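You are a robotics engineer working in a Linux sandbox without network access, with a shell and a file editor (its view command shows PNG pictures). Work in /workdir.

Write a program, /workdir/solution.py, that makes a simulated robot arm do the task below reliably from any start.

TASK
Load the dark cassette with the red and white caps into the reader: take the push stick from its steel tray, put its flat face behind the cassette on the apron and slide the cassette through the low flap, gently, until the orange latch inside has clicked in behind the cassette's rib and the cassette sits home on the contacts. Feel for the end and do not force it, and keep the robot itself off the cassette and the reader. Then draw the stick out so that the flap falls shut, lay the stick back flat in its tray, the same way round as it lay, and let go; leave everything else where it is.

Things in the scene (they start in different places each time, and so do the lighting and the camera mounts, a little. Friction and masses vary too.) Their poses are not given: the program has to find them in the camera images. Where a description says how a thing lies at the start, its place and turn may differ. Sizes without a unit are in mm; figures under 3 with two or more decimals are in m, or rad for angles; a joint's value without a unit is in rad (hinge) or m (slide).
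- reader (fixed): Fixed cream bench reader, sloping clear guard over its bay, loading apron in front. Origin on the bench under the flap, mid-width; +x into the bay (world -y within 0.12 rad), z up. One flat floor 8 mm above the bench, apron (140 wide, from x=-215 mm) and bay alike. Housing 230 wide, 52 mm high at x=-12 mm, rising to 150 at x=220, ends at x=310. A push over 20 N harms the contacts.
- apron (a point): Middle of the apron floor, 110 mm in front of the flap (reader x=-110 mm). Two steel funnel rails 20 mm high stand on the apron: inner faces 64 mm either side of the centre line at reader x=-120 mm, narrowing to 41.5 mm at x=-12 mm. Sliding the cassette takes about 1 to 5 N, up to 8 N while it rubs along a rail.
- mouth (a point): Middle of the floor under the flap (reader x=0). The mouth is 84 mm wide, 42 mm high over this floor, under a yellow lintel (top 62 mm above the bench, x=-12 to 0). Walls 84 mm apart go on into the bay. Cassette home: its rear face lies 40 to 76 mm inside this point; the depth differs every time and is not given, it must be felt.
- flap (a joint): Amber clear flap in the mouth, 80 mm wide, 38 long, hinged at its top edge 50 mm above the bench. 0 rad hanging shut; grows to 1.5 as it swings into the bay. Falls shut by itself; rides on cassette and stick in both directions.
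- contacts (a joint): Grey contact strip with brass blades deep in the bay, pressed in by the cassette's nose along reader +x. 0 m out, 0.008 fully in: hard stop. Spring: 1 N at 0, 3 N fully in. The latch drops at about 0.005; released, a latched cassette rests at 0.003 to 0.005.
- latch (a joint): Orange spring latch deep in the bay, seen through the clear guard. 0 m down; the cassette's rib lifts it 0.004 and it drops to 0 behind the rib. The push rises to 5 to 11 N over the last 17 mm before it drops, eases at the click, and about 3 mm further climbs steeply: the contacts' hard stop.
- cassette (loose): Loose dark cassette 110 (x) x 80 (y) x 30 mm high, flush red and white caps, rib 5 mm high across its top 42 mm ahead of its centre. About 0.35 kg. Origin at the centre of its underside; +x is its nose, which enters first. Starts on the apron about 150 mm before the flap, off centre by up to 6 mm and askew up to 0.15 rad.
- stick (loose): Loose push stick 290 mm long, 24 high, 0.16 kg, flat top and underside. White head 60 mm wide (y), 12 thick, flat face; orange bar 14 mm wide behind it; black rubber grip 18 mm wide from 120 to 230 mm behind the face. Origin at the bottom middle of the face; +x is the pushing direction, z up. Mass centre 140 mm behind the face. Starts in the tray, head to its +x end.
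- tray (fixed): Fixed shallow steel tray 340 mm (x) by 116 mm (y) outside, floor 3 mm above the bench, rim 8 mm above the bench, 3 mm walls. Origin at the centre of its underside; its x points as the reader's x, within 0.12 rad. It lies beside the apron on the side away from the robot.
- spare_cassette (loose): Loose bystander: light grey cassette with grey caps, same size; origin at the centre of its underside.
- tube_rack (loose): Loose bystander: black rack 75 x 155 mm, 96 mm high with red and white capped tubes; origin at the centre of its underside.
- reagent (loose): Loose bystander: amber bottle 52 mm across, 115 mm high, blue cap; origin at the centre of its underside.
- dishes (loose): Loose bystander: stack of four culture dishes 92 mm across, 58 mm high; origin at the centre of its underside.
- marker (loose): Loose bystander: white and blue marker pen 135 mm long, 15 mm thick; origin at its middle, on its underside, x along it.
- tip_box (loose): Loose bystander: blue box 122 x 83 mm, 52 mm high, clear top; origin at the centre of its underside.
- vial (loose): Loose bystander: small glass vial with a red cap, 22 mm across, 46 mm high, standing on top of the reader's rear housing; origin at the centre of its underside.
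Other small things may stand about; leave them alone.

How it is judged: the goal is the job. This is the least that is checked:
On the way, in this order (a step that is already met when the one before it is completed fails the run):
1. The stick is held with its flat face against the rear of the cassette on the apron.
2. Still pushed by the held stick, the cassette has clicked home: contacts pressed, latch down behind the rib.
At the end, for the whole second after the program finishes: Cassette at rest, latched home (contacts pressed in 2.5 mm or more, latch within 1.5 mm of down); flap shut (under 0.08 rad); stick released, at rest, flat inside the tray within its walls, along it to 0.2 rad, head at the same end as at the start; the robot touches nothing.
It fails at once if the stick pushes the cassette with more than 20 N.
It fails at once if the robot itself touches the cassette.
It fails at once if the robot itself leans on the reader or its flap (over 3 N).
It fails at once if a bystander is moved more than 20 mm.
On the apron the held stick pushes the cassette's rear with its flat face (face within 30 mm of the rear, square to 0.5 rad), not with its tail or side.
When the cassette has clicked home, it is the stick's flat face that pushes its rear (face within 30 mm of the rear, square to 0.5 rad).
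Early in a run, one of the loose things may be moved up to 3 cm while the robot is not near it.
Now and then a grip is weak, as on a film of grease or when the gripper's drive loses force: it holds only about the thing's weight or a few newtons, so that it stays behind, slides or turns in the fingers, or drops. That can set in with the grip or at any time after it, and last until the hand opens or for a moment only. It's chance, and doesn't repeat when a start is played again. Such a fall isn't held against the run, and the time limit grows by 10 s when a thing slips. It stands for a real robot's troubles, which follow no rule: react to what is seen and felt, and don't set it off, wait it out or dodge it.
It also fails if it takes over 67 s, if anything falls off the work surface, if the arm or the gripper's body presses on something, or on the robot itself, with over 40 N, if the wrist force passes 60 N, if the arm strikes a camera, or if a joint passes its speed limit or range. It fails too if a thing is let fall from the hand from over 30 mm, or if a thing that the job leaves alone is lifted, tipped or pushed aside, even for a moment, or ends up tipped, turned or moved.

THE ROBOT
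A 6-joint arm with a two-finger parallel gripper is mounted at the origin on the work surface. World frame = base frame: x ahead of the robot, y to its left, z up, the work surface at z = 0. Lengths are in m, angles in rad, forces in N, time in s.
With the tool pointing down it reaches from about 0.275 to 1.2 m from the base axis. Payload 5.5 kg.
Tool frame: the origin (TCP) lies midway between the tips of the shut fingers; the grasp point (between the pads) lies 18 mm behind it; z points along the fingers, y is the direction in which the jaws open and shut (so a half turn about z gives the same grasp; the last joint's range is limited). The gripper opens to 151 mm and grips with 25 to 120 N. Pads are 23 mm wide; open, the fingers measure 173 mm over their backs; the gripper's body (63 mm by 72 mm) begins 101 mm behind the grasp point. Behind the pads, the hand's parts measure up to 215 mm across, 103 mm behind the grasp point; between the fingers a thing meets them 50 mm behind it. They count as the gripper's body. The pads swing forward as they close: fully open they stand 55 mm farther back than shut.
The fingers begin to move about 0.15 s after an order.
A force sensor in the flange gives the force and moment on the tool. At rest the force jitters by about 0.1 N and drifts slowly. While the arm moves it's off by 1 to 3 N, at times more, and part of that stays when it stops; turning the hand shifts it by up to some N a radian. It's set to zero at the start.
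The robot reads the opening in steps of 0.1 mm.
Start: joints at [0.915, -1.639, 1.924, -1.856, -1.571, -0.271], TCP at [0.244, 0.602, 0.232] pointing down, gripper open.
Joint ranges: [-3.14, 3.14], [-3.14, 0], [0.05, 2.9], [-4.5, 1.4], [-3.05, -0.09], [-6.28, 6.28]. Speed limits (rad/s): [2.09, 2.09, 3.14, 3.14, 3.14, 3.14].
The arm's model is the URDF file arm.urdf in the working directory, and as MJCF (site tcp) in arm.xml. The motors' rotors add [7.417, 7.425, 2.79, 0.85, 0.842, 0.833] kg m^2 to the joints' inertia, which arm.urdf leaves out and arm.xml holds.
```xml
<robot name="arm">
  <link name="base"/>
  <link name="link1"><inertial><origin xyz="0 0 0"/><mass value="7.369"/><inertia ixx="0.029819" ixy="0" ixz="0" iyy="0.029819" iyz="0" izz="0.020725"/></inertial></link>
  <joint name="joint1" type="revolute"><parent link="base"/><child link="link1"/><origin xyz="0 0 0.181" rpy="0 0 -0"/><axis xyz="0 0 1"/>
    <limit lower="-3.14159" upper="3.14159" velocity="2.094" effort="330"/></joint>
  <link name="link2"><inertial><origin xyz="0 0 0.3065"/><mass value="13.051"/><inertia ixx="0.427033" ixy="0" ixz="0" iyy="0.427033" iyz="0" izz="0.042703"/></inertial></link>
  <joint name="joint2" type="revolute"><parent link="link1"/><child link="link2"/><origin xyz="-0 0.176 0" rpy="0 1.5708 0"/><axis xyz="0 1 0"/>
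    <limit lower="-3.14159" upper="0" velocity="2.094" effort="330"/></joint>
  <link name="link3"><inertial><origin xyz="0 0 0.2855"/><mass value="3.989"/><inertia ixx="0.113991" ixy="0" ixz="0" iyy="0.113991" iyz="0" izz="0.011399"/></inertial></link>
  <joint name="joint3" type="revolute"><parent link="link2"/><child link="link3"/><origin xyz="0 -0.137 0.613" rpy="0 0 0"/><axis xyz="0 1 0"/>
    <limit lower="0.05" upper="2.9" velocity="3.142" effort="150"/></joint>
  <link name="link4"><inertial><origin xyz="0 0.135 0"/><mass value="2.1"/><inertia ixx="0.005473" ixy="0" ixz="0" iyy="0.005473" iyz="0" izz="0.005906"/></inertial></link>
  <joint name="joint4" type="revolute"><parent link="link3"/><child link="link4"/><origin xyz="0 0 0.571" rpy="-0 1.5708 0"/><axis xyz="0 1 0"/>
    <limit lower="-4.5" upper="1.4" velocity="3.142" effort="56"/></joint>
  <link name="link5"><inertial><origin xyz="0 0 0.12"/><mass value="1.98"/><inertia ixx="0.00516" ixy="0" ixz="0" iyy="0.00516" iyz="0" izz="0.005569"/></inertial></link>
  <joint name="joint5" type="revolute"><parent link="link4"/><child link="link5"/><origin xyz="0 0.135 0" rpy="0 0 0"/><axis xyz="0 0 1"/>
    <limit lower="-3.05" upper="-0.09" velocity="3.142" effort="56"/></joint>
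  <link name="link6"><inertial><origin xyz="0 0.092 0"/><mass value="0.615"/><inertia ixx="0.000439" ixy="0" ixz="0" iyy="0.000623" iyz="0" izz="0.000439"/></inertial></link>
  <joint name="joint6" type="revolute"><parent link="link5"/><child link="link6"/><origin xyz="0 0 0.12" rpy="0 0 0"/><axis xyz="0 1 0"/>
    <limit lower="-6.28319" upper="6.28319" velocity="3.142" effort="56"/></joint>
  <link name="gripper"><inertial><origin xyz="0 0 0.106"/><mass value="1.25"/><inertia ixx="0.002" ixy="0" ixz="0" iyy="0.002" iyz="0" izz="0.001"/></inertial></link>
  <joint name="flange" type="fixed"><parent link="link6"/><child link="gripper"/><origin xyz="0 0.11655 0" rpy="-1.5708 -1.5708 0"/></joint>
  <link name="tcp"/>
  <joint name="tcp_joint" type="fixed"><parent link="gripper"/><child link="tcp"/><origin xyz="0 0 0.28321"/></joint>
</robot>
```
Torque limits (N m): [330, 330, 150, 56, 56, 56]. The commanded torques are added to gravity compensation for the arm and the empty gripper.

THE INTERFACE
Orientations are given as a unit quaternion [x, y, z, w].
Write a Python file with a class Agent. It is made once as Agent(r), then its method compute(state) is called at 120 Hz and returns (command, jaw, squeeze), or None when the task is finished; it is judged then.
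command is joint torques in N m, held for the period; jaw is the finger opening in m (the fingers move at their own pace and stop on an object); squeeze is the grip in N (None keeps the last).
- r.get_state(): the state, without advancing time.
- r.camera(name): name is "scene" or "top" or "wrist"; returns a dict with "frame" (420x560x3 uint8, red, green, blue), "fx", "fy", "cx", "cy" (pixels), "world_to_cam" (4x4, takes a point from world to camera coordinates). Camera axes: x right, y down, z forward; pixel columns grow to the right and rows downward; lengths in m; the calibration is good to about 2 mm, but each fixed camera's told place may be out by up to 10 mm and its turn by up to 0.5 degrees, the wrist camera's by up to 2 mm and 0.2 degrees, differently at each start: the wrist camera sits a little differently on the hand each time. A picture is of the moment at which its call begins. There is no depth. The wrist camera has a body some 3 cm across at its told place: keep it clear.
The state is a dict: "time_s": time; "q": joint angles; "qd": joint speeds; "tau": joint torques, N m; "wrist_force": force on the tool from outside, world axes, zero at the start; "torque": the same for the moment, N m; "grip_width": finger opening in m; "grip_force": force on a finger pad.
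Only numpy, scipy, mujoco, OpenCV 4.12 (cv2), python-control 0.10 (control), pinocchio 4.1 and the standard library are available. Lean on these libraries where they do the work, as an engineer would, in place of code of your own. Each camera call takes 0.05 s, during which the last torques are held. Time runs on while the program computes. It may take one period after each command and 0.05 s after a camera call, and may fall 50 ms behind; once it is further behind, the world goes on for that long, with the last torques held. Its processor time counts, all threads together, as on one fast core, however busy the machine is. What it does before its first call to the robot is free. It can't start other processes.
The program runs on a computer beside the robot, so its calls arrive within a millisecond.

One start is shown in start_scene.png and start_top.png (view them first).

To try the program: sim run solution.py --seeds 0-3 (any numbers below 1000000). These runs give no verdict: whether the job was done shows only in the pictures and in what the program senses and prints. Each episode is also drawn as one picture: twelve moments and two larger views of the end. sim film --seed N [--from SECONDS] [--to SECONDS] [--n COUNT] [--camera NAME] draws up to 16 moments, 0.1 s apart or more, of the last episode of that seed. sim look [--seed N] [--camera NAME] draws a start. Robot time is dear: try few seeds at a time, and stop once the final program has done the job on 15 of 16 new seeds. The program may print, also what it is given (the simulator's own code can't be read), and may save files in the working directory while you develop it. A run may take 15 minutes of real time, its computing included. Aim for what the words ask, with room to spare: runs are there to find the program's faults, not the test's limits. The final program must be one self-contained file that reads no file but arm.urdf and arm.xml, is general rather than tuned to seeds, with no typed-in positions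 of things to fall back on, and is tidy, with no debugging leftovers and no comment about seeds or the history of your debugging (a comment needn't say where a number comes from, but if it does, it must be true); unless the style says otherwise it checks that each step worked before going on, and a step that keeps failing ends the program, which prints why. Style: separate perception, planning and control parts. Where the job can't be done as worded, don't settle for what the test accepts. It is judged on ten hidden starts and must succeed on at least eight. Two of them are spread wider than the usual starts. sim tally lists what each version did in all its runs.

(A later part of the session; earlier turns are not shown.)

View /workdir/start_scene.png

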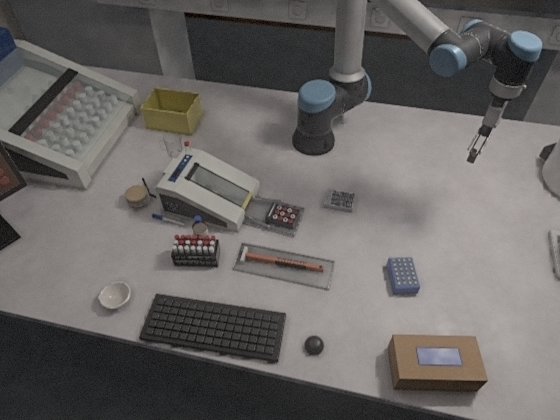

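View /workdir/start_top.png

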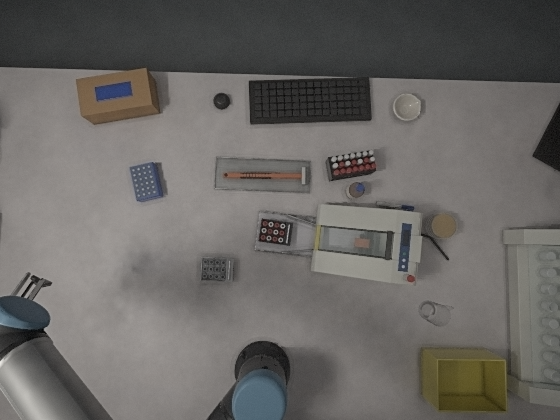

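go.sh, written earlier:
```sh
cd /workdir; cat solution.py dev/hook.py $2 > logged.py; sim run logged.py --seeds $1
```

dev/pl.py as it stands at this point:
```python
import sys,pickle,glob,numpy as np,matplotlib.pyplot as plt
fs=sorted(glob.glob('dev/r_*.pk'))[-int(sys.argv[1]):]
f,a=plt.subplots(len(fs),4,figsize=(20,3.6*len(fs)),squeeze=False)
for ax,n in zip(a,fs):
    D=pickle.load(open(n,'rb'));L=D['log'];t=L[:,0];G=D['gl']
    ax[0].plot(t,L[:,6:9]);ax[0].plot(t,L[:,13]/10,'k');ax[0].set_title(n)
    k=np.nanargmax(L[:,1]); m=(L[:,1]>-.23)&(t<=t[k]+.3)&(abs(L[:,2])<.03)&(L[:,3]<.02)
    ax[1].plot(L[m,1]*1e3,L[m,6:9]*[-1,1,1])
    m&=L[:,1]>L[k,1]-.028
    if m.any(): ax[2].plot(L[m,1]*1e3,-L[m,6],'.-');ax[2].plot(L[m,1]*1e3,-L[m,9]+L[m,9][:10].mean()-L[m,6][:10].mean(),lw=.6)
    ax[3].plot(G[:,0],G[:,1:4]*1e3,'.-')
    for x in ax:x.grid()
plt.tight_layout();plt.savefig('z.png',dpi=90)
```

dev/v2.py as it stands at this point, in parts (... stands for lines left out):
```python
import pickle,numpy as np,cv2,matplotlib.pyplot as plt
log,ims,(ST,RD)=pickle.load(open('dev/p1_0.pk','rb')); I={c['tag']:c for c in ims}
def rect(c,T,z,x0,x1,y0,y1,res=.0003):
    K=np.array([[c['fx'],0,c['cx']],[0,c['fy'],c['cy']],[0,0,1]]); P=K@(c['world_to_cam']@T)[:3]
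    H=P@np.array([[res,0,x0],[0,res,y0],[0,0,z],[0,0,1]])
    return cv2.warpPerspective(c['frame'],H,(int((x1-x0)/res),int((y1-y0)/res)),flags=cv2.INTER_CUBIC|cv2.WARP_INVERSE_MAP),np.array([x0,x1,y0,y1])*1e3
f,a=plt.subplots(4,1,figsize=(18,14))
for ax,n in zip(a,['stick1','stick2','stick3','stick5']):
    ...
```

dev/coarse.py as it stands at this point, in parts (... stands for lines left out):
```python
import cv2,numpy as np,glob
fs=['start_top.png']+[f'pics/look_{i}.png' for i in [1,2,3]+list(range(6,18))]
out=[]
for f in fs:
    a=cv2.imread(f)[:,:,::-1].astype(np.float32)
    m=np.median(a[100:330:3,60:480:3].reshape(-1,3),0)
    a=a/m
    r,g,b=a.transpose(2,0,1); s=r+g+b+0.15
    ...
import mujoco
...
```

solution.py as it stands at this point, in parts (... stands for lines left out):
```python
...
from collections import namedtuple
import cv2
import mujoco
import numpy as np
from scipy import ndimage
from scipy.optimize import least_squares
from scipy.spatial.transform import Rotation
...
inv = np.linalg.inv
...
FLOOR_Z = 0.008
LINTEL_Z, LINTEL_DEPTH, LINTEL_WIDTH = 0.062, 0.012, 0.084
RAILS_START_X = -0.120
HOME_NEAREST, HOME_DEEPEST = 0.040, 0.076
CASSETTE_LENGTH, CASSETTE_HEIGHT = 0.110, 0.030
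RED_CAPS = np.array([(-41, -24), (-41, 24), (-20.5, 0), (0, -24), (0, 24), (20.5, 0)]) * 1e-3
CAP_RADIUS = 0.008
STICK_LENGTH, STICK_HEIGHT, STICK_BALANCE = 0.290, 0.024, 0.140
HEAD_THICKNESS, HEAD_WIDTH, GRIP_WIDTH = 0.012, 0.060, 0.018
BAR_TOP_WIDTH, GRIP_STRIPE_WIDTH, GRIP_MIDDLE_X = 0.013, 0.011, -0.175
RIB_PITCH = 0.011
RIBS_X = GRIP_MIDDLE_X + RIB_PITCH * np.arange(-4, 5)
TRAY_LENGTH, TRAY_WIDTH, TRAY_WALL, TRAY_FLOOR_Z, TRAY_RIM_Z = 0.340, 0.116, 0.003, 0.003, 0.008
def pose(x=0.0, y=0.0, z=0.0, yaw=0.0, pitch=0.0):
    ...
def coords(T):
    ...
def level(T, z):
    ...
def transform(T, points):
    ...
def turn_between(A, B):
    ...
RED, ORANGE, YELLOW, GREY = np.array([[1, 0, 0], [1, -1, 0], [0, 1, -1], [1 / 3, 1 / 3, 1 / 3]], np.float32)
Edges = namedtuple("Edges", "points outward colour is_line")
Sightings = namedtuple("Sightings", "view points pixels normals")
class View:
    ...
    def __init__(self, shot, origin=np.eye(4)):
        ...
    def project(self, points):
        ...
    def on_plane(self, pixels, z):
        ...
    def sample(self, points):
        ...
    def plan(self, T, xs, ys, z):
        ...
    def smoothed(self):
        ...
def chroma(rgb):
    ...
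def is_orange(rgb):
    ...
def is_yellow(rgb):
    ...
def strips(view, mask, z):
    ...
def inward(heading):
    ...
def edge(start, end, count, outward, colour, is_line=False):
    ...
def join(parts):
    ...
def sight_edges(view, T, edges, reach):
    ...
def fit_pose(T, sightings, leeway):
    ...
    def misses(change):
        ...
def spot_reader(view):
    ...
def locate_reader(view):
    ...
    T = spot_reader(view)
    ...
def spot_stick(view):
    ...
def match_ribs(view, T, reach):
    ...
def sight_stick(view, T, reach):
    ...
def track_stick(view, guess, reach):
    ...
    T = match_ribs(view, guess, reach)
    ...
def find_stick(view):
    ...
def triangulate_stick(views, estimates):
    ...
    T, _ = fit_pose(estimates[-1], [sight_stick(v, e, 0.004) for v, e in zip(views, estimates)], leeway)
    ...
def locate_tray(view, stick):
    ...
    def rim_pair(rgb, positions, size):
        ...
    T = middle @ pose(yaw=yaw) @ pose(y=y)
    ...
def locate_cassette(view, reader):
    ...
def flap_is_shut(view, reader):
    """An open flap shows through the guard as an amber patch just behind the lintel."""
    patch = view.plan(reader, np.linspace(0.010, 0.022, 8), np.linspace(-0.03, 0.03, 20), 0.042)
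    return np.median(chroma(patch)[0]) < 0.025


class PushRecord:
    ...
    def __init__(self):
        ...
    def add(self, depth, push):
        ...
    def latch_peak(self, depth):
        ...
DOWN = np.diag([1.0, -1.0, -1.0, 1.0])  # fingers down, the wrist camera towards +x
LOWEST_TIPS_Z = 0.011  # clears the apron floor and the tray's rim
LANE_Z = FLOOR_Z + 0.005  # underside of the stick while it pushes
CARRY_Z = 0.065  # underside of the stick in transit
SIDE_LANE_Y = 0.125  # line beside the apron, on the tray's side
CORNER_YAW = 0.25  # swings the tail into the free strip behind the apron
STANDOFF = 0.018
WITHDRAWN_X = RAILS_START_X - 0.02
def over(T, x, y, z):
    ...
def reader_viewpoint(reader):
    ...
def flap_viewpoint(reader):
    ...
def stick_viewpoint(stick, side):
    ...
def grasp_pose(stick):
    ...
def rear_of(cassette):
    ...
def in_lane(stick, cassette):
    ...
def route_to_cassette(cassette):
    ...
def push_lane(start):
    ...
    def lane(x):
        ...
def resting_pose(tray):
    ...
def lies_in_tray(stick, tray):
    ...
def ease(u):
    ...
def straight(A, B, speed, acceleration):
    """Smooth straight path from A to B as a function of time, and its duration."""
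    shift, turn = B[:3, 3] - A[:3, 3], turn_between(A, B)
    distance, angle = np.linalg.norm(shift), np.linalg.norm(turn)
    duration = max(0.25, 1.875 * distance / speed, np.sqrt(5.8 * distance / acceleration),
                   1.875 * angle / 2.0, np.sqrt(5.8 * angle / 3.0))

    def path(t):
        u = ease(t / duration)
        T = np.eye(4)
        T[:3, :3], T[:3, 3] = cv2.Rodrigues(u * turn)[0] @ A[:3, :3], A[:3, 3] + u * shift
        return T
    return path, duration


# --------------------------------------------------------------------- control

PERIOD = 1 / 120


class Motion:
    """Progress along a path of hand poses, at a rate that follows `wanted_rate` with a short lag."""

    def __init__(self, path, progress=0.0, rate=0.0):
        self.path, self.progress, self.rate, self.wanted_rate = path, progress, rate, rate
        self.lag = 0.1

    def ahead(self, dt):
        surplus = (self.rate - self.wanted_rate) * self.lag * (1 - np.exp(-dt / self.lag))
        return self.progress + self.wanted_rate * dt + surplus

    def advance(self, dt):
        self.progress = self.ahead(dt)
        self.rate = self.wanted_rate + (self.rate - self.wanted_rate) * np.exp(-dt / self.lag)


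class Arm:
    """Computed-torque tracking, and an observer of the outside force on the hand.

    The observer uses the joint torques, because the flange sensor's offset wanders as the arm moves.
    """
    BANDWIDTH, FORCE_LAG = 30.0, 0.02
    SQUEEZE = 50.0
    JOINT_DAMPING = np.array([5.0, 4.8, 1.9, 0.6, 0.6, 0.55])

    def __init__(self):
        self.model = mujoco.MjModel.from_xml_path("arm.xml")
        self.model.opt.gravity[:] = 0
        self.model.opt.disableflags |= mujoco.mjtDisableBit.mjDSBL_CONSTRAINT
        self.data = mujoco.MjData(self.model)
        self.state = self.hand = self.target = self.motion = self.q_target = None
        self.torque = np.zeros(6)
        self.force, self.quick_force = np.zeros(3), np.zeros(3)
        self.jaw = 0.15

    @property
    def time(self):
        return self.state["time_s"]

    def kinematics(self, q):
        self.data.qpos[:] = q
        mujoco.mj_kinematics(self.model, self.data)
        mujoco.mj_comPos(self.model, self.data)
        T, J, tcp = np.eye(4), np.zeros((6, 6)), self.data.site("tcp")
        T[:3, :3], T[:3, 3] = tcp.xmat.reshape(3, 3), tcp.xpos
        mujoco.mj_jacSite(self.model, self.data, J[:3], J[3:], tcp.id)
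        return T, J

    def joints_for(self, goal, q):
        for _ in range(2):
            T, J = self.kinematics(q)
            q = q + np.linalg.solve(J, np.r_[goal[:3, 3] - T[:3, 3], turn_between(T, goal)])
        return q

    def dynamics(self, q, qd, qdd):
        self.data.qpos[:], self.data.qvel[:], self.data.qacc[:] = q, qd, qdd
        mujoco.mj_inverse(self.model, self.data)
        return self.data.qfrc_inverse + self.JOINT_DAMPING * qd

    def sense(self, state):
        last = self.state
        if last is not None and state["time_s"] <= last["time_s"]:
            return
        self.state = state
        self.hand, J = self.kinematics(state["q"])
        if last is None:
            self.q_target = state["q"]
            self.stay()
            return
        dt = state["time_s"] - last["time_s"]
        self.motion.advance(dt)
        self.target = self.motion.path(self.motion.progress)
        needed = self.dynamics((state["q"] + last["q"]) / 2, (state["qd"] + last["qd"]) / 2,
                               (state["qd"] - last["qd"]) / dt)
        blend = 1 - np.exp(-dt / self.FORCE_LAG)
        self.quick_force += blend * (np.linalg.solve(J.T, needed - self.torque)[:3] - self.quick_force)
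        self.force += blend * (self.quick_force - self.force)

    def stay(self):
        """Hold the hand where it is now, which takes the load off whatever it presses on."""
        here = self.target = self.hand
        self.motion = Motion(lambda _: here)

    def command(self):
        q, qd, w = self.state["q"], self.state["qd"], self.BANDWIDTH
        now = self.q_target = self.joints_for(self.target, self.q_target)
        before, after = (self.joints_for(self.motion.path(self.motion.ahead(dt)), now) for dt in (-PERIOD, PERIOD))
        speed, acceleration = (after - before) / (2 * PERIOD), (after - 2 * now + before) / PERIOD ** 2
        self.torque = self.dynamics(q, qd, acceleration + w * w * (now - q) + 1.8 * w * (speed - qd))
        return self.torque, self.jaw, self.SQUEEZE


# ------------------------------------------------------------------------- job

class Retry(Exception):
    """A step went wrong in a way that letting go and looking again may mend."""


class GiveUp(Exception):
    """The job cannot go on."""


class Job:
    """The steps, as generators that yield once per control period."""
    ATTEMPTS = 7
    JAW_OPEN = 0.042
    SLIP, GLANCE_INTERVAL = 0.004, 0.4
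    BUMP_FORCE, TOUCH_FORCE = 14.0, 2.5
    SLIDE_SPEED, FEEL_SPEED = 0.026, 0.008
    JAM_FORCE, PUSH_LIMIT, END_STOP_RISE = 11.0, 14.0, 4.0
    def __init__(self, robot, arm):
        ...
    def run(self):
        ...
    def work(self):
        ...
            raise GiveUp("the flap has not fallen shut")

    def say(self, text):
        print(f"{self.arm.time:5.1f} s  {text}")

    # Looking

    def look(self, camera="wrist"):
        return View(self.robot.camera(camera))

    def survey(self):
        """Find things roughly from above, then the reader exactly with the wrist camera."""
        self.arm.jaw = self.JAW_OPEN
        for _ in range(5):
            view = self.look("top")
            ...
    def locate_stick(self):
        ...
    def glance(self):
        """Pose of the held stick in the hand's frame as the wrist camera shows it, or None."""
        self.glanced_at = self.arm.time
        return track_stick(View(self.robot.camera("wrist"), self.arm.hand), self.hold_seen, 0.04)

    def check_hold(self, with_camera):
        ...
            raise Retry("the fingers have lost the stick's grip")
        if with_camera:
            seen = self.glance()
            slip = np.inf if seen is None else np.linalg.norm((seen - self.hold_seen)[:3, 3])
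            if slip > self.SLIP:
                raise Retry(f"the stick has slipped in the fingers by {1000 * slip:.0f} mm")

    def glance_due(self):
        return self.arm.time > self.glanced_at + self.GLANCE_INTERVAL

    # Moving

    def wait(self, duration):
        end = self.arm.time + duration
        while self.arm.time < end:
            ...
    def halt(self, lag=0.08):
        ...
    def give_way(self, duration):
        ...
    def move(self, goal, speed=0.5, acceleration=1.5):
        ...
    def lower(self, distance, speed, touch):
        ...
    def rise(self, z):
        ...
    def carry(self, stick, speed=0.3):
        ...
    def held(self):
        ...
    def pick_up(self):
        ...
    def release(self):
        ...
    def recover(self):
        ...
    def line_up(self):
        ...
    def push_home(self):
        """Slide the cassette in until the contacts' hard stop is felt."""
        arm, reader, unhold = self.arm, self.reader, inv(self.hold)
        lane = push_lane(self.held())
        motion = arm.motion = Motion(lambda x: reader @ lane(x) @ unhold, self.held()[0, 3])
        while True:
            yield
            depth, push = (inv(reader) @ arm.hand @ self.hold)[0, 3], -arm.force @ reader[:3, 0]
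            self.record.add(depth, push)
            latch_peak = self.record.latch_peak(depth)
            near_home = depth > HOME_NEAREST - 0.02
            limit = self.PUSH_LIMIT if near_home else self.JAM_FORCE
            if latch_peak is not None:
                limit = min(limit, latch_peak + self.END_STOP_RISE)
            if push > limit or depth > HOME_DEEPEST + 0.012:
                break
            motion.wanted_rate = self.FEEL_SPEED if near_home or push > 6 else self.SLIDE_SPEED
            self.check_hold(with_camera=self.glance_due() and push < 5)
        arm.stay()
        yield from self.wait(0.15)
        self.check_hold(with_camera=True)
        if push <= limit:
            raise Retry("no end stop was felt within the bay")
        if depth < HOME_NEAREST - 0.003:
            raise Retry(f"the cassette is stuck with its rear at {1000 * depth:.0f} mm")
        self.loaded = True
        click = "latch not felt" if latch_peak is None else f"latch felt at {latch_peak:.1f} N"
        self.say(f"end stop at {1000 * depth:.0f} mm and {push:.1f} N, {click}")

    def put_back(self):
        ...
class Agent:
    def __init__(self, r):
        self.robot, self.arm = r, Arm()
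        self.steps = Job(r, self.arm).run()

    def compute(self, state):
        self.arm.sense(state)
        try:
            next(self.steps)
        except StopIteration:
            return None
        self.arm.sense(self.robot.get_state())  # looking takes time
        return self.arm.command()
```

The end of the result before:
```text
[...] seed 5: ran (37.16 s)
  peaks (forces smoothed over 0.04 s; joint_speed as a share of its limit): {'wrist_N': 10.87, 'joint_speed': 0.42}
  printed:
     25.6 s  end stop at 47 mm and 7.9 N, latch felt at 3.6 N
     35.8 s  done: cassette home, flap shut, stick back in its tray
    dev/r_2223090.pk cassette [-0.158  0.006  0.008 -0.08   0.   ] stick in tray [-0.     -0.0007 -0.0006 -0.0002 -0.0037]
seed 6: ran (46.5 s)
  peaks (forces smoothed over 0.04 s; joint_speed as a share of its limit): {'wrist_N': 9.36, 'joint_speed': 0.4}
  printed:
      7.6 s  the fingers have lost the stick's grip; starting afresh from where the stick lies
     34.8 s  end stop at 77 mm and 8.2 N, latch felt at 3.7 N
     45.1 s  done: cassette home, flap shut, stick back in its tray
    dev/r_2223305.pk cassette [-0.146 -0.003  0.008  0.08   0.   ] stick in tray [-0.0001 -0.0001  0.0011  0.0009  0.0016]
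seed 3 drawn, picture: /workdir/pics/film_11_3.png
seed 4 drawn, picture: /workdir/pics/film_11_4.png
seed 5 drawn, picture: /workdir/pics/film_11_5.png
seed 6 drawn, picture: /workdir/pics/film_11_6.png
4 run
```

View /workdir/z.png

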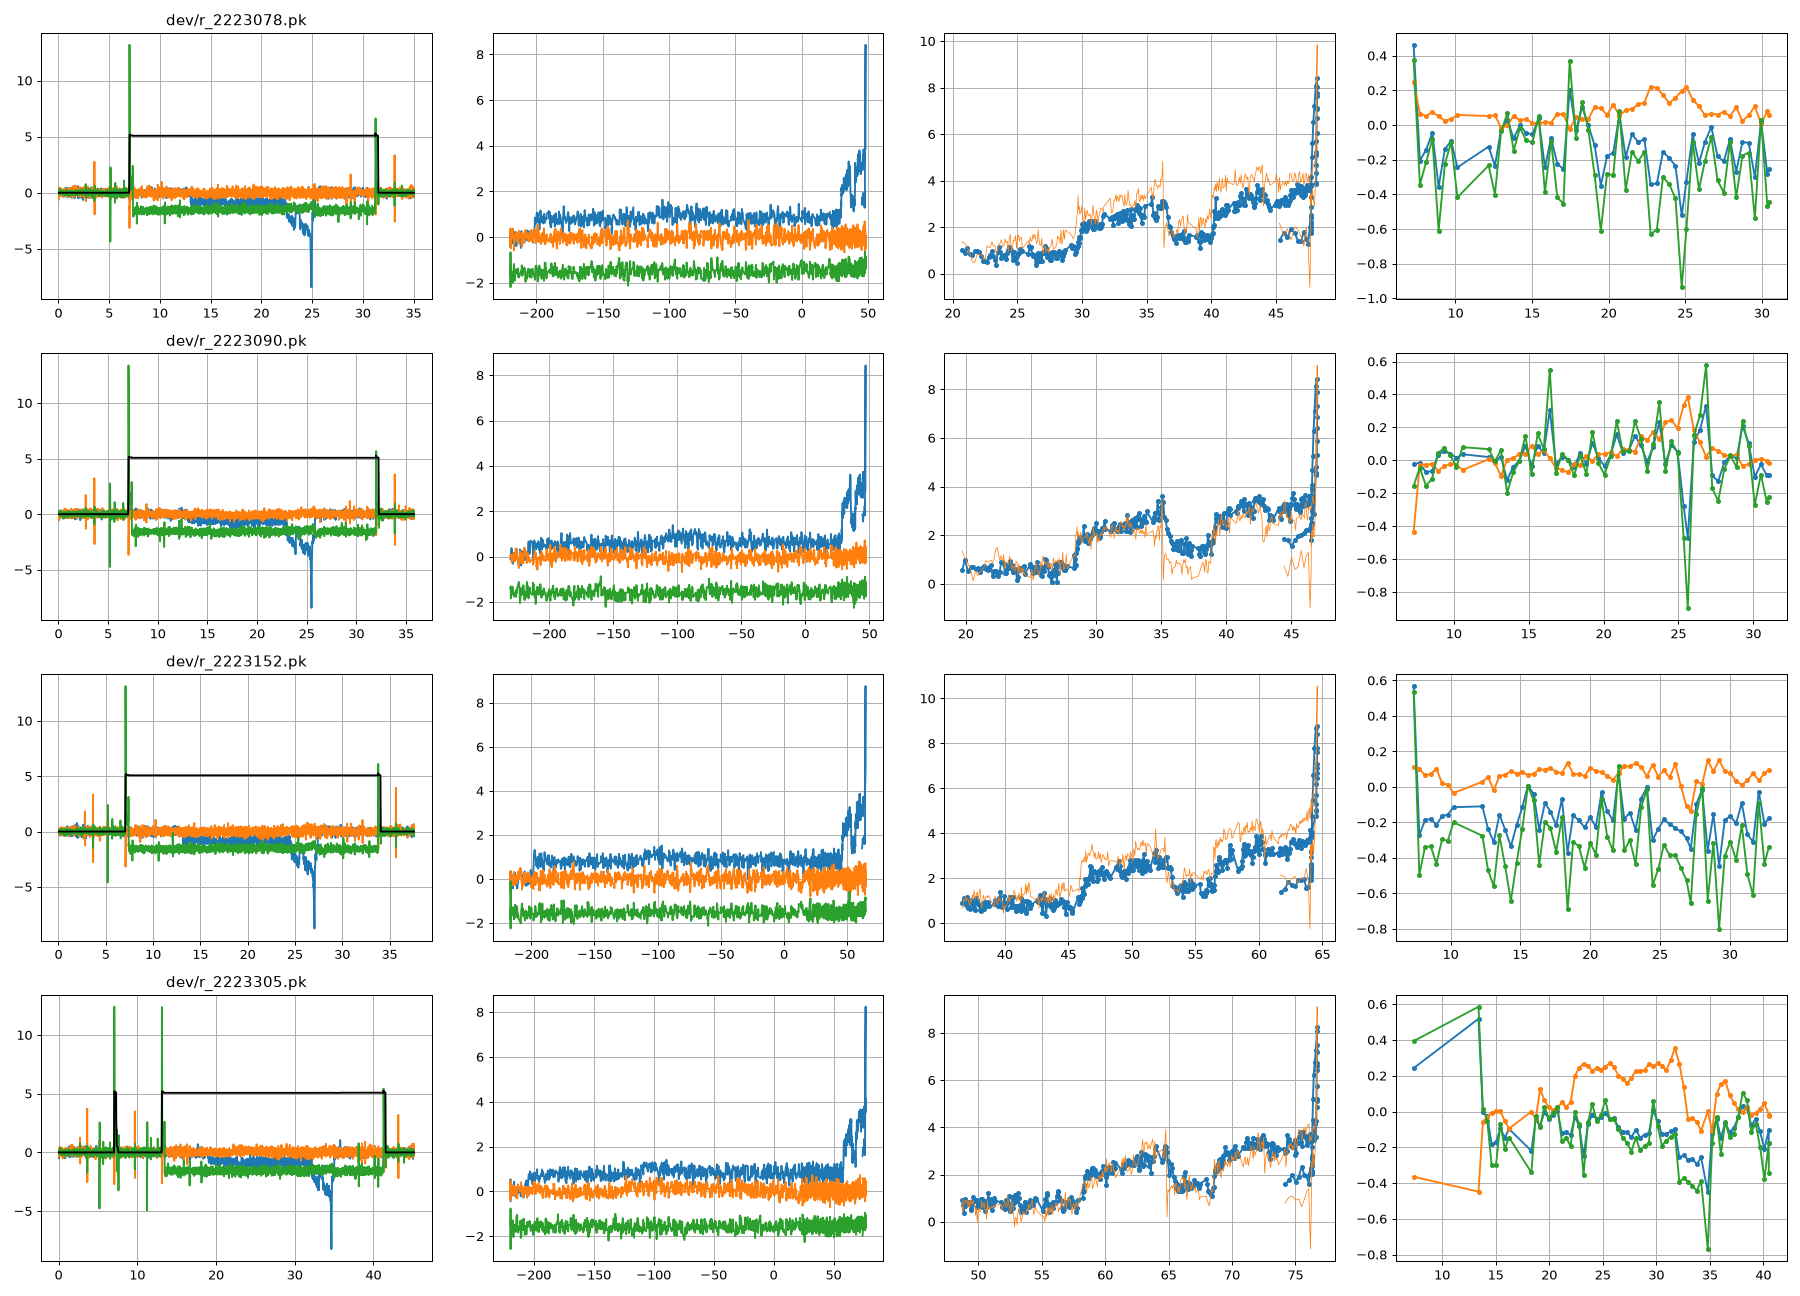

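```bash
cd /workdir; cat > dev/t5.py <<'E'
import sys,pickle,glob;sys.path.insert(0,'.')
from solution import *
import matplotlib.pyplot as plt
fs=sorted(glob.glob('dev/r_*.pk'))[-4:]
f,a=plt.subplots(3,4,figsize=(18,10))
for i,n in enumerate(fs):
    D=pickle.load(open(n,'rb'));L=D['log'];k=np.nanargmax(L[:,1]);m=slice(k,k+130)
    a[0,i].plot((L[m,1]-L[k,1])*1e3,-L[m,6],'.-');a[0,i].set_xlim(-10,.5);a[0,i].set_ylim(-1,4);a[0,i].grid()
    c=D['ims'][-1];a[1,i].imshow(c['frame']);v=View(c)
    P=lambda v:np.median(chroma(v.plan(D['reader'], np.linspace(0.010, 0.022, 8), np.linspace(-0.03, 0.03, 20), 0.042))[0])
    print('shut',P(v),'open',P(View(min(D['ims'],key=lambda c:abs(c['t']-L[k,0])))))
    m=(L[:,0]>4.8)&(L[:,0]<7);a[2,i].plot(L[m,0],L[m,6:9])
plt.tight_layout();plt.savefig('z.png',dpi=90)
E
python3 dev/t5.py
```

View /workdir/z.png

View /workdir/pics/film_11_6.png

```text
shut -0.012280479 open 0.029639717
shut -0.011991974 open 0.034412067
shut -0.01505051 open 0.035139263
shut -0.010678345 open 0.03375062
```

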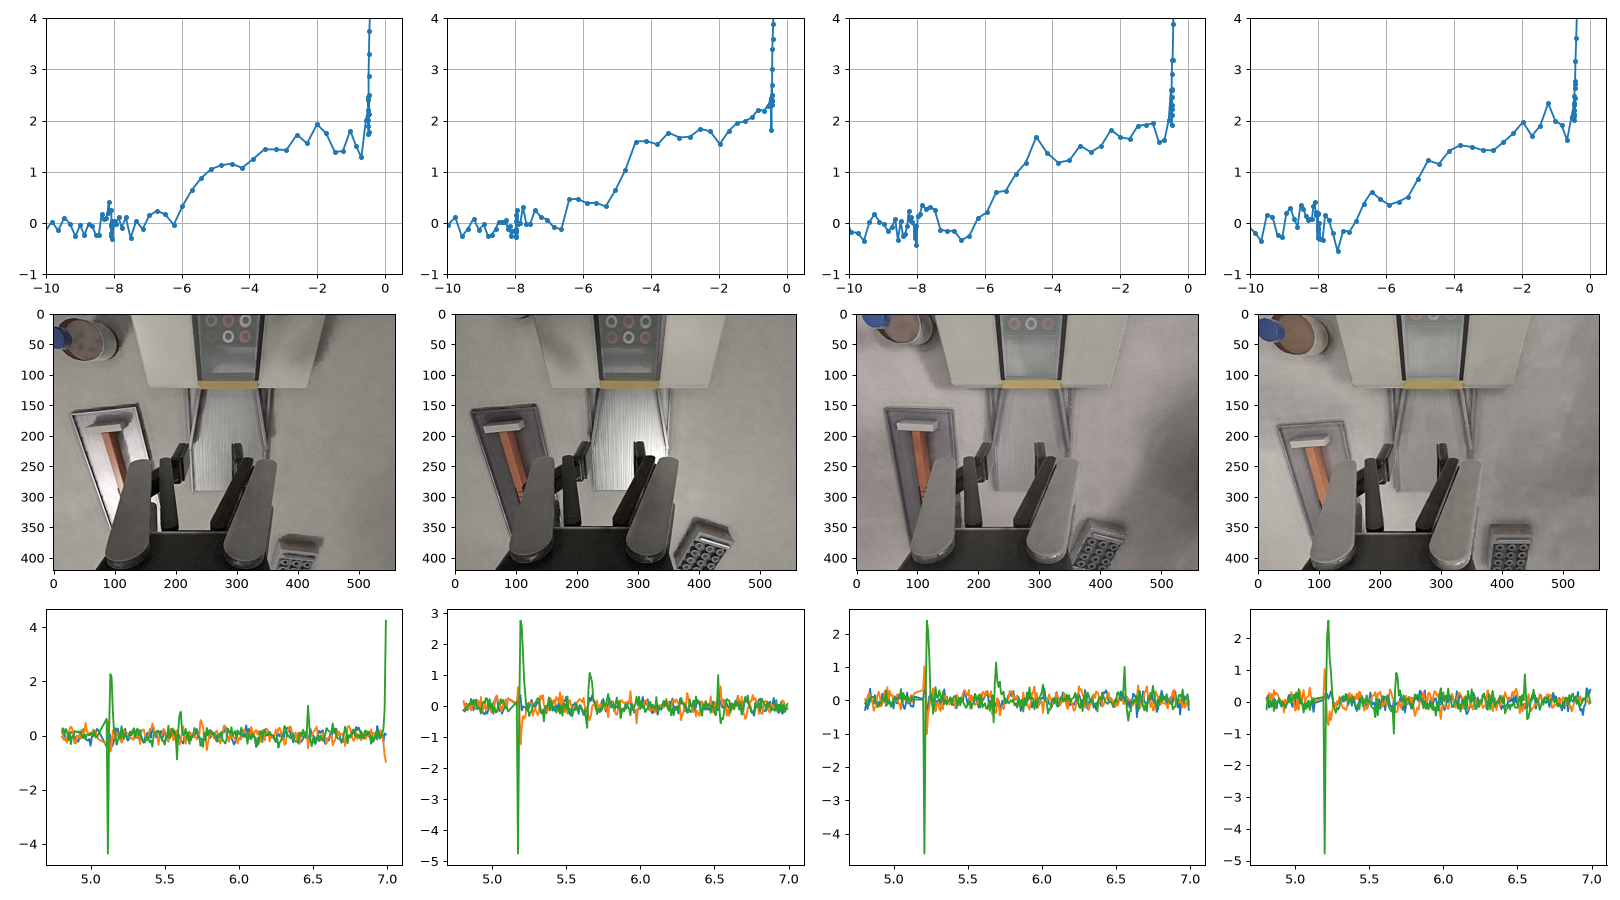

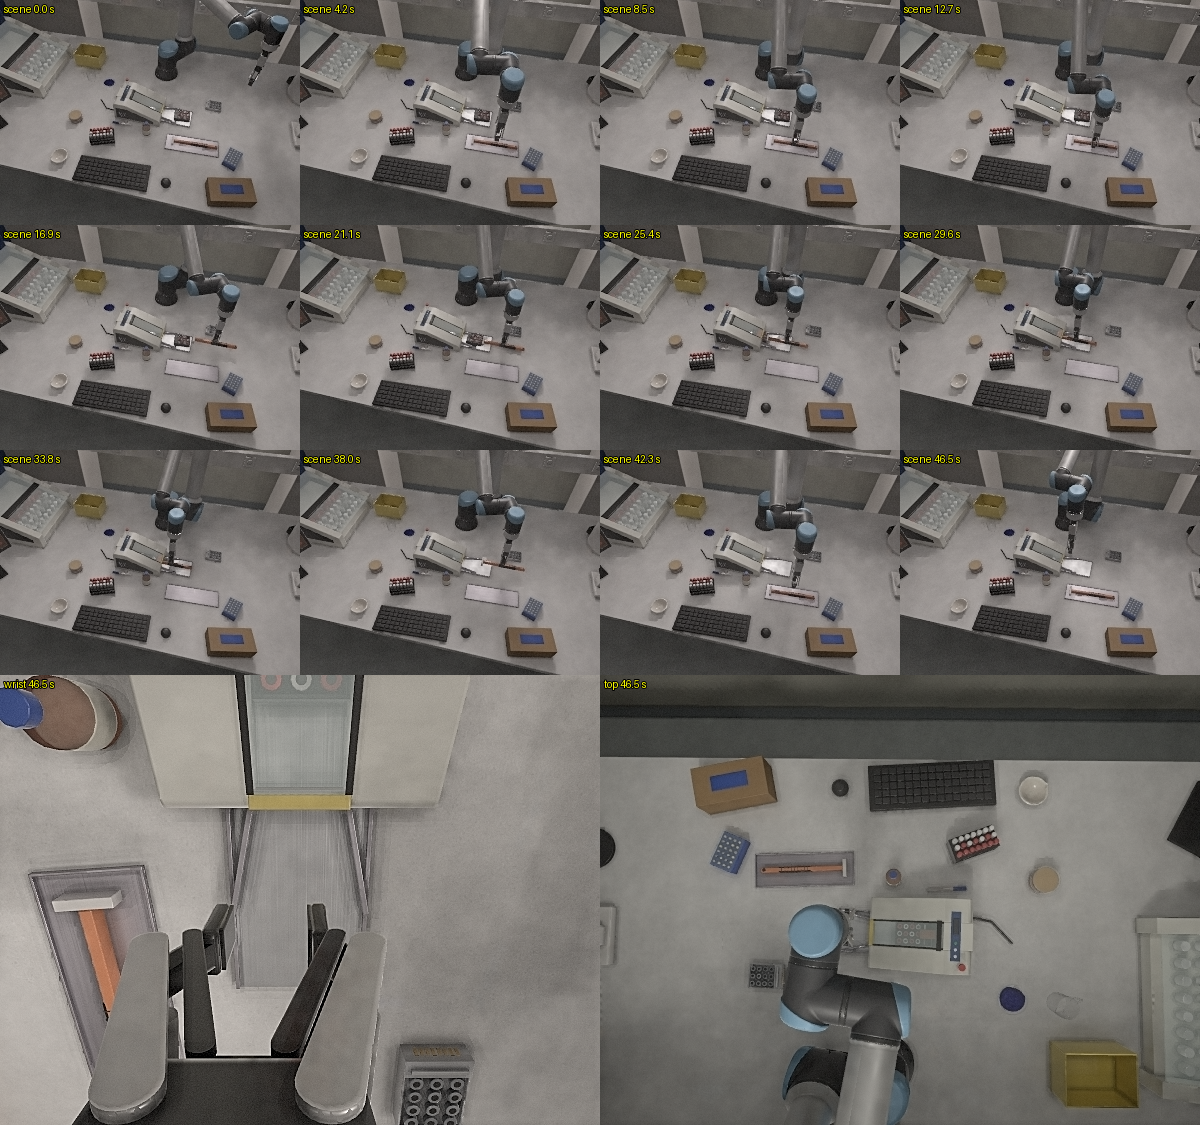

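```bash
cd /workdir; python3 - <<'E'
s=open('solution.py').read()
def rep(a,b):
    global s
    assert s.count(a)==1,a
    s=s.replace(a,b)
rep("np.median(chroma(patch)[0]) < 0.025","np.median(chroma(patch)[0]) < 0.012")
rep('''    def look(self, camera="wrist"):
        return View(self.robot.camera(camera))
''','''    def look(self, camera="wrist", origin=np.eye(4)):
        shot = self.robot.camera(camera)
        self.arm.sense(self.robot.get_state())  # the picture took time
        return View(shot, origin)
''')
rep('''track_stick(View(self.robot.camera("wrist"), self.arm.hand), self.hold_seen, 0.04)''','''track_stick(self.look(origin=self.arm.hand), self.hold_seen, 0.04)''')
rep('''        self.arm.sense(self.robot.get_state())  # looking takes time
''','')
rep('''        self.robot, self.arm = r, Arm()''','''        self.arm = Arm()''')
rep('''    def glance_due(self):
        return self.arm.time > self.glanced_at + self.GLANCE_INTERVAL
''','''    def glance_due(self, intervals=1):
        return self.arm.time > self.glanced_at + intervals * self.GLANCE_INTERVAL
''')
rep("self.glance_due() and push < 5","self.glance_due(1 if push < 5 else 3)")
rep("JAM_FORCE, PUSH_LIMIT, END_STOP_RISE = 11.0, 14.0, 4.0","JAM_FORCE, PUSH_LIMIT, END_STOP_RISE, FLANGE_LIMIT = 11.0, 13.0, 4.0, 17.0")
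rep('''self.held()[0, 3])
        while True:''','''self.held()[0, 3])
        flange_zero = arm.state["wrist_force"]
        while True:''')
rep('''            if push > limit or depth > HOME_DEEPEST + 0.012:
''','''            flange_push = (flange_zero - arm.state["wrist_force"]) @ reader[:3, 0]
            stopped = push > limit or flange_push > self.FLANGE_LIMIT
            if stopped or depth > HOME_DEEPEST + 0.012:
''')
rep("        if push <= limit:","        if not stopped:")
open('solution.py','w').write(s)
E
cat > dev/t6.py <<'E'
import sys,pickle,glob;sys.path.insert(0,'.')
from solution import *
np.set_printoptions(precision=3,suppress=True)
log,ims,_=pickle.load(open('dev/p1_0.pk','rb'))
def st(v,T,xs,ys,z):
    r,y=chroma(v.plan(T,xs,ys,z));return np.array([np.median(r),np.median(y),np.median(r)/np.median(y)])
for f in ['start_top.png']+[f'pics/look_{i}.png' for i in [1,2,3]+list(range(6,18))]:
    c=dict(ims[0]); c['frame']=cv2.imread(f)[:,:,::-1]; v=View(c); v.rgb=v.smoothed()
    print(st(v,spot_reader(v),np.linspace(-.008,-.004,3),np.linspace(-.03,.03,9),.062),st(v,spot_stick(v)[0],np.linspace(-.1,-.03,9),np.linspace(-.002,.002,3),.024))
for n in sorted(glob.glob('dev/r_*.pk')):
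    D=pickle.load(open(n,'rb'));v=View(D['ims'][1]);w=View(D['ims'][2])
    print('w',st(v,D['reader'],np.linspace(-.008,-.004,3),np.linspace(-.03,.03,9),.062),st(w,find_stick(w),np.linspace(-.1,-.03,9),np.linspace(-.002,.002,3),.024))
E
python3 dev/t6.py
cat > dev/inj.py <<'E'
class Agent(Agent):
    def compute(s,st):
        a,j=s.arm,s.job
        if not hasattr(s,'todo'): s.todo=list(PLAN); s.until=-1
        if j.hold is not None and s.todo and st['time_s']>s.until+3:
            c=coords(j.held())
            if s.todo[0][0](c,j): s.until=st['time_s']+s.todo.pop(0)[1]; print('%.1f inject'%st['time_s'],c.round(3))
        if st['time_s']<s.until+.25 and j.hold is not None and HIDE:
            st=dict(st,grip_width=j.hold_width); g=s.robot.r.get_state; s.robot.get_state=lambda:dict(g(),grip_width=j.hold_width)
        else: s.robot.get_state=s.robot.r.get_state
        o=super().compute(st)
        if o is not None and st['time_s']<s.until and a.jaw==0: o=(o[0],0.021,o[2])
        return o
E
cat dev/inj.py - > dev/a.py <<'E'
HIDE=False
PLAN=[(lambda c,j:c[2]>.06 and c[1]<.115 and not j.loaded,.3),(lambda c,j:j.loaded and c[2]>.06 and c[1]>.01,.3)]
E
cat dev/inj.py - > dev/b.py <<'E'
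HIDE=True
PLAN=[(lambda c,j:c[2]<.02 and abs(c[1])<.03 and c[0]>-.17,.25),(lambda c,j:abs(c[1])<.03 and c[0]>.036,.25)]
E
sh dev/go.sh 7 dev/a.py; sh dev/go.sh 8 dev/b.py; python3 dev/pl.py 2
```

View /workdir/z.png

```text
[0.005 0.086 0.063] [0.11  0.047 2.325]
[0.004 0.087 0.047] [0.116 0.05  2.328]
[0.019 0.086 0.218] [0.109 0.058 1.885]
[0.024 0.072 0.333] [0.113 0.041 2.739]
[0.016 0.08  0.204] [0.116 0.043 2.702]
[0.02  0.076 0.267] [0.128 0.039 3.249]
[0.014 0.072 0.197] [0.098 0.043 2.278]
[0.017 0.081 0.21 ] [0.111 0.051 2.179]
[0.007 0.077 0.093] [0.112 0.047 2.39 ]
[0.025 0.068 0.369] [0.113 0.045 2.493]
[0.001 0.072 0.01 ] [0.108 0.034 3.219]
[0.002 0.09  0.027] [0.12  0.045 2.694]
[0.014 0.081 0.176] [0.101 0.041 2.443]
[0.017 0.072 0.231] [0.09  0.044 2.016]
[0.023 0.082 0.273] [0.119 0.047 2.507]
[0.009 0.076 0.122] [0.104 0.033 3.202]
w [0.01  0.108 0.089] [0.134 0.055 2.421]
w [0.01  0.108 0.089] [0.134 0.056 2.41 ]
w [0.035 0.115 0.309] [0.138 0.068 2.034]
w [0.041 0.104 0.388] [0.136 0.056 2.412]
w [0.038 0.111 0.337] [0.159 0.056 2.818]
w [0.026 0.106 0.247] [0.139 0.058 2.412]
w [0.028 0.114 0.245] [0.137 0.068 2.007]
seed 7: stopped at 70.54 s: the program stopped with an error, or used up its computing time (70.54 s)
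  peaks (forces smoothed over 0.04 s; joint_speed as a share of its limit): {'wrist_N': 18.85, 'joint_speed': 0.51}
  printed:
    Traceback (most recent call last):
      File "/workdir/logged.py", line 897, in compute
        o=super().compute(st)
      File "/workdir/logged.py", line 884, in compute
        _pk.dump(dict(log=np.array(s.log),ims=s.ims,gl=np.array(s.gl),reader=j.reader,tray=j.tray,cas=j.cassette,stick=j.stick),open(n,'wb'))
        ~~~~~~~~^^^^^^^^^^^^^^^^^^^^^^^^^^^^^^^^^^^^^^^^^^^^^^^^^^^^^^^^^^^^^^^^^^^^^^^^^^^^^^^^^^^^^^^^^^^^^^^^^^^^^^^^^^^^^^^^^^^^^^^^^^^^^
    OSError: [Errno 27] File too large
      8.4 s  the fingers have lost the stick's grip; starting afresh from where the stick lies
    16.0 inject [-0.112  0.115  0.065  0.065 -0.   ]
     16.2 s  the fingers have lost the stick's grip; starting afresh from where the stick lies
     22.3 s  the fingers have lost the stick's grip; starting afresh from where the stick lies
     47.1 s  end stop at 54 mm and 7.9 N, latch felt at 3.9 N
     47.8 s  the hand met something in its way; starting afresh from where the stick lies
    57.5 inject [-0.139  0.014  0.065  0.034 -0.   ]
     57.6 s  the fingers have lost the stick's grip; starting afresh from where the stick lies
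     70.5 s  done: cassette home, flap shut, stick back in its tray
seed 7 drawn, picture: /workdir/pics/film_12_7.png
1 run
seed 8: stopped at 63.43 s: the program stopped with an error, or used up its computing time (63.43 s)
  peaks (forces smoothed over 0.04 s; joint_speed as a share of its limit): {'wrist_N': 22.71, 'joint_speed': 0.4}
  printed:
    Traceback (most recent call last):
      File "/workdir/logged.py", line 897, in compute
        o=super().compute(st)
      File "/workdir/logged.py", line 884, in compute
        _pk.dump(dict(log=np.array(s.log),ims=s.ims,gl=np.array(s.gl),reader=j.reader,tray=j.tray,cas=j.cassette,stick=j.stick),open(n,'wb'))
        ~~~~~~~~^^^^^^^^^^^^^^^^^^^^^^^^^^^^^^^^^^^^^^^^^^^^^^^^^^^^^^^^^^^^^^^^^^^^^^^^^^^^^^^^^^^^^^^^^^^^^^^^^^^^^^^^^^^^^^^^^^^^^^^^^^^^^
    OSError: [Errno 27] File too large
    14.9 inject [-0.169  0.     0.013  0.    -0.   ]
     15.3 s  the stick has slipped in the fingers by 16 mm; starting afresh from where the stick lies
    31.8 inject [ 0.036  0.     0.013  0.    -0.   ]
     32.5 s  the stick has slipped in the fingers by 7 mm; starting afresh from where the stick lies
     39.0 s  the stick has slipped in the fingers by 5 mm; starting afresh from where the stick lies
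     53.0 s  end stop at 73 mm and 8.0 N, latch felt at 3.8 N
     63.4 s  done: cassette home, flap shut, stick back in its tray
seed 8 drawn, picture: /workdir/pics/film_13_8.png
1 run
Traceback (most recent call last):
  File "/workdir/dev/pl.py", line 5, in <module>
    D=pickle.load(open(n,'rb'));L=D['log'];t=L[:,0];G=D['gl']
_pickle.UnpicklingError: pickle data was truncated
```

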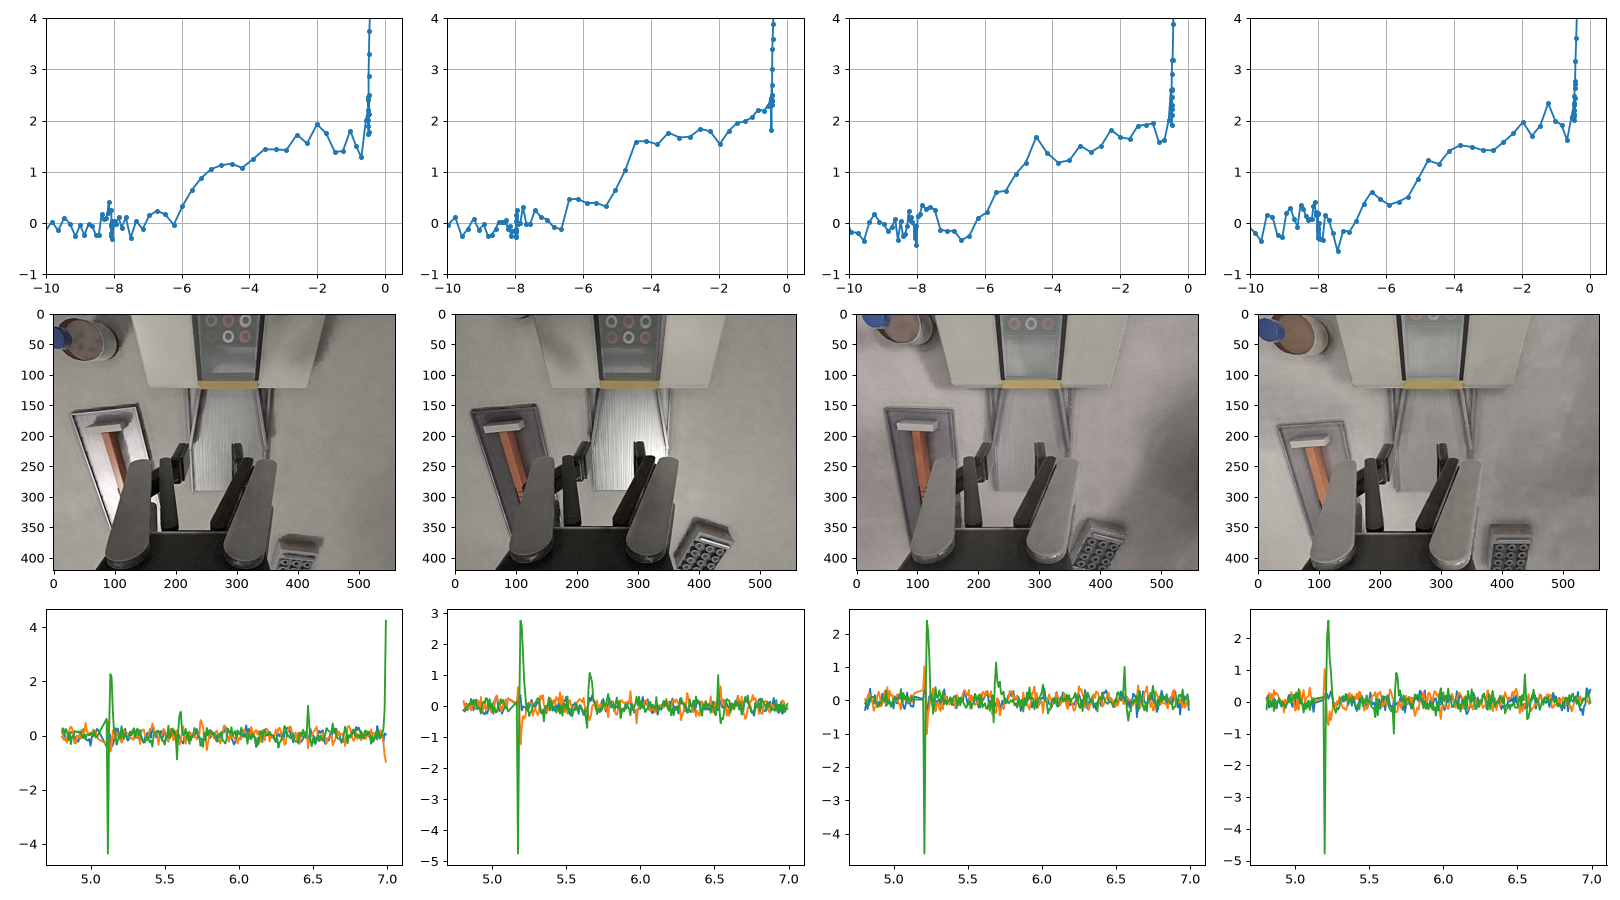

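```bash
cd /workdir; cat > dev/salv.py <<'E'
import pickle,glob,numpy as np,cv2,matplotlib.pyplot as plt
np.set_printoptions(precision=4,suppress=True,linewidth=200)
fs=sorted(glob.glob('dev/r_*.pk'))[-2:]
f,a=plt.subplots(2,3,figsize=(18,9))
for i,n in enumerate(fs):
    u=pickle._Unpickler(open(n,'rb'))
    try:u.load()
    except Exception as e: pass
    arr=[v for v in u.memo.values() if isinstance(v,np.ndarray) and v.ndim==2 and v.shape[1]==20]; L=arr[0]
    ims=[v for v in u.memo.values() if isinstance(v,dict) and 't' in v]
    pickle.dump((L,ims[:0]+[c for c in ims if (19<c['t']<25 or 46<c['t']<56 if i==0 else 30<c['t']<46)]),open('dev/s%d.pk'%i,'wb'))
    a[i,0].plot(L[:,0],L[:,6:9]);a[i,0].plot(L[:,0],L[:,13]/10,'k')
    m=(L[:,0]>46.5)&(L[:,0]<50) if i==0 else (L[:,0]>36)&(L[:,0]<42)
    a[i,1].plot(L[m,0],L[m,6:9]);a[i,1].plot(L[m,0],L[m,13]/10,'k');a[i,2].plot(L[m,0],L[m,1:4]*1e3)
    for x in a[i]:x.grid()
plt.tight_layout();plt.savefig('z.png',dpi=90)
E
python3 dev/salv.py; sim film --seed 7 --from 46.8 --to 49 --n 8 --camera wrist
```

View /workdir/z.png

```text
picture: /workdir/pics/part_1_7.png
```

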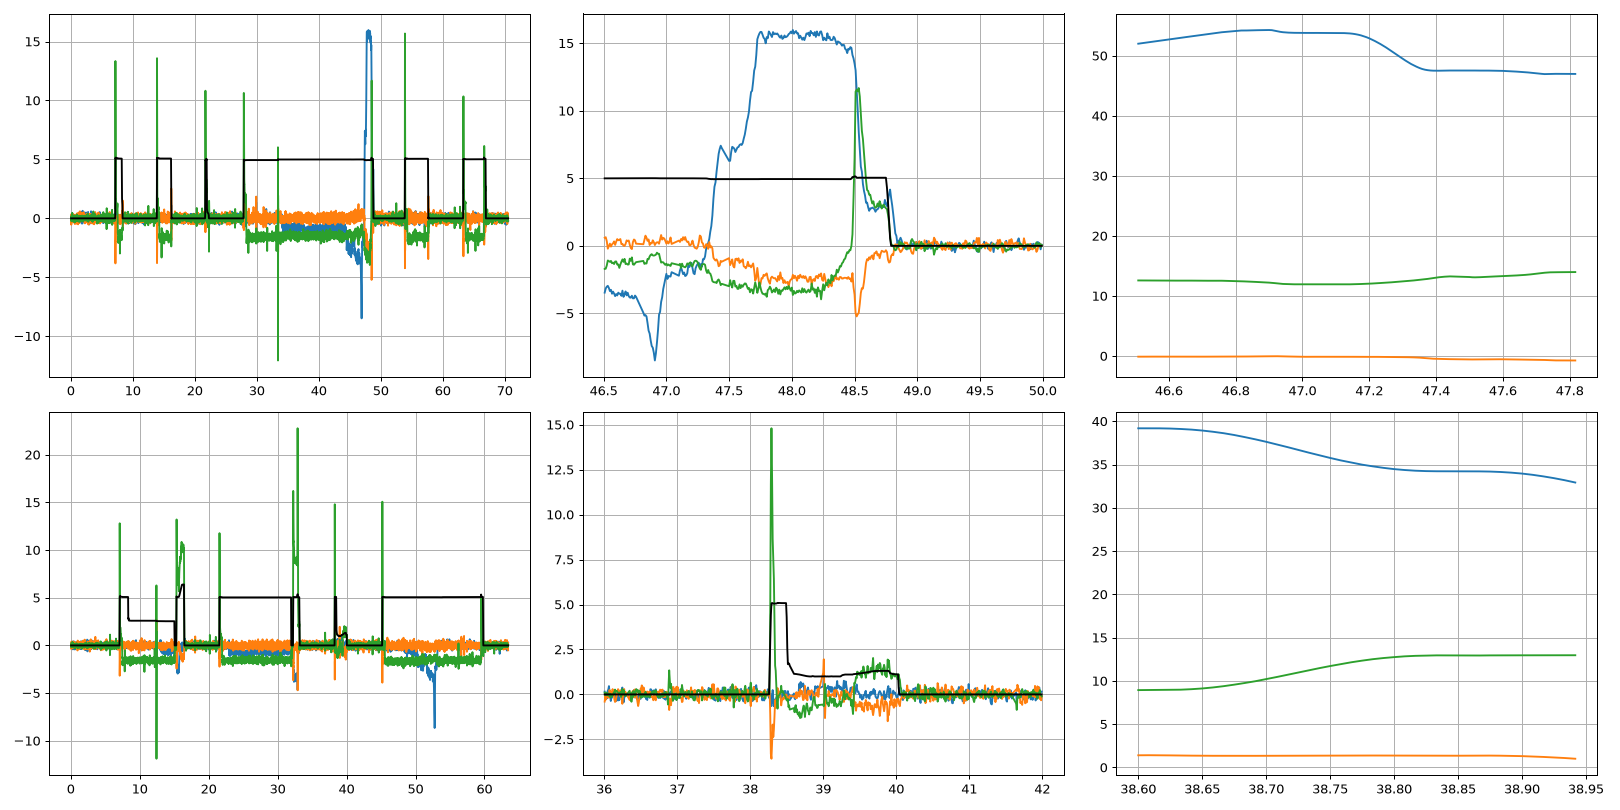

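```bash
cd /workdir; python3 - <<'E'
import pickle,numpy as np
np.set_printoptions(precision=4,suppress=True,linewidth=200)
L,ims=pickle.load(open('dev/s0.pk','rb'))
for t in (7.8,15,30,40,55,65): print(t,L[np.searchsorted(L[:,0],t),12:14])
L,ims=pickle.load(open('dev/s1.pk','rb'))
k=np.argmin(L[:,8]); print(L[k-8:k+8][:,[0,1,3,8,11,14,15,16]])
E
```

```text
7.8 [ 0.0143 50.7394]
15 [ 0.0143 50.7453]
30 [ 0.0146 49.4277]
40 [ 0.0146 49.9405]
55 [ 0.0146 50.5312]
65 [ 0.0146 50.116 ]
[[ 12.3167  -0.2298   0.0127  -1.6219  -1.2326  -0.0001  -0.0001  -0.0001]
 [ 12.325   -0.2298   0.0127  -1.6953  -1.3915  -0.0002  -0.0001  -0.0001]
 [ 12.3333  -0.2298   0.0127  -1.5959  -1.3332  -0.0002  -0.0001  -0.0001]
 [ 12.3417  -0.2298   0.0127  -1.7404  -1.0321  -0.0002  -0.0001  -0.0001]
 [ 12.35    -0.2298   0.0127  -1.6843  -1.1821  -0.0002  -0.0001  -0.0001]
 [ 12.3583  -0.2298   0.0127  -1.6804  -1.2302  -0.0002  -0.0001  -0.0001]
 [ 12.4167  -0.2298   0.0127  -1.4905  -1.2083  -0.0001  -0.0001  -0.0001]
 [ 12.425   -0.2298   0.0128   6.2931  -8.1699  -0.0002  -0.0001  -0.0002]
 [ 12.4333  -0.2297   0.0132 -11.8824  -7.752   -0.0002  -0.0001   0.0001]
 [ 12.4417  -0.2298   0.0135  -6.2804   7.3244  -0.0001  -0.       0.0005]
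 [ 12.45    -0.2298   0.0136   0.9667   5.5453   0.       0.       0.0006]
 [ 12.4583  -0.2297   0.0136   1.4246  -0.106    0.       0.       0.0006]
 [ 12.4667  -0.2296   0.0135  -0.6249  -1.1112  -0.      -0.       0.0005]
 [ 12.475   -0.2295   0.0134  -1.3514  -0.8581  -0.0001  -0.       0.0004]
 [ 12.4833  -0.2294   0.0133  -1.1883  -1.1644  -0.0001  -0.0001   0.0003]
 [ 12.4917  -0.2293   0.0133  -1.5238  -1.8643  -0.0001  -0.0001   0.0002]]
```

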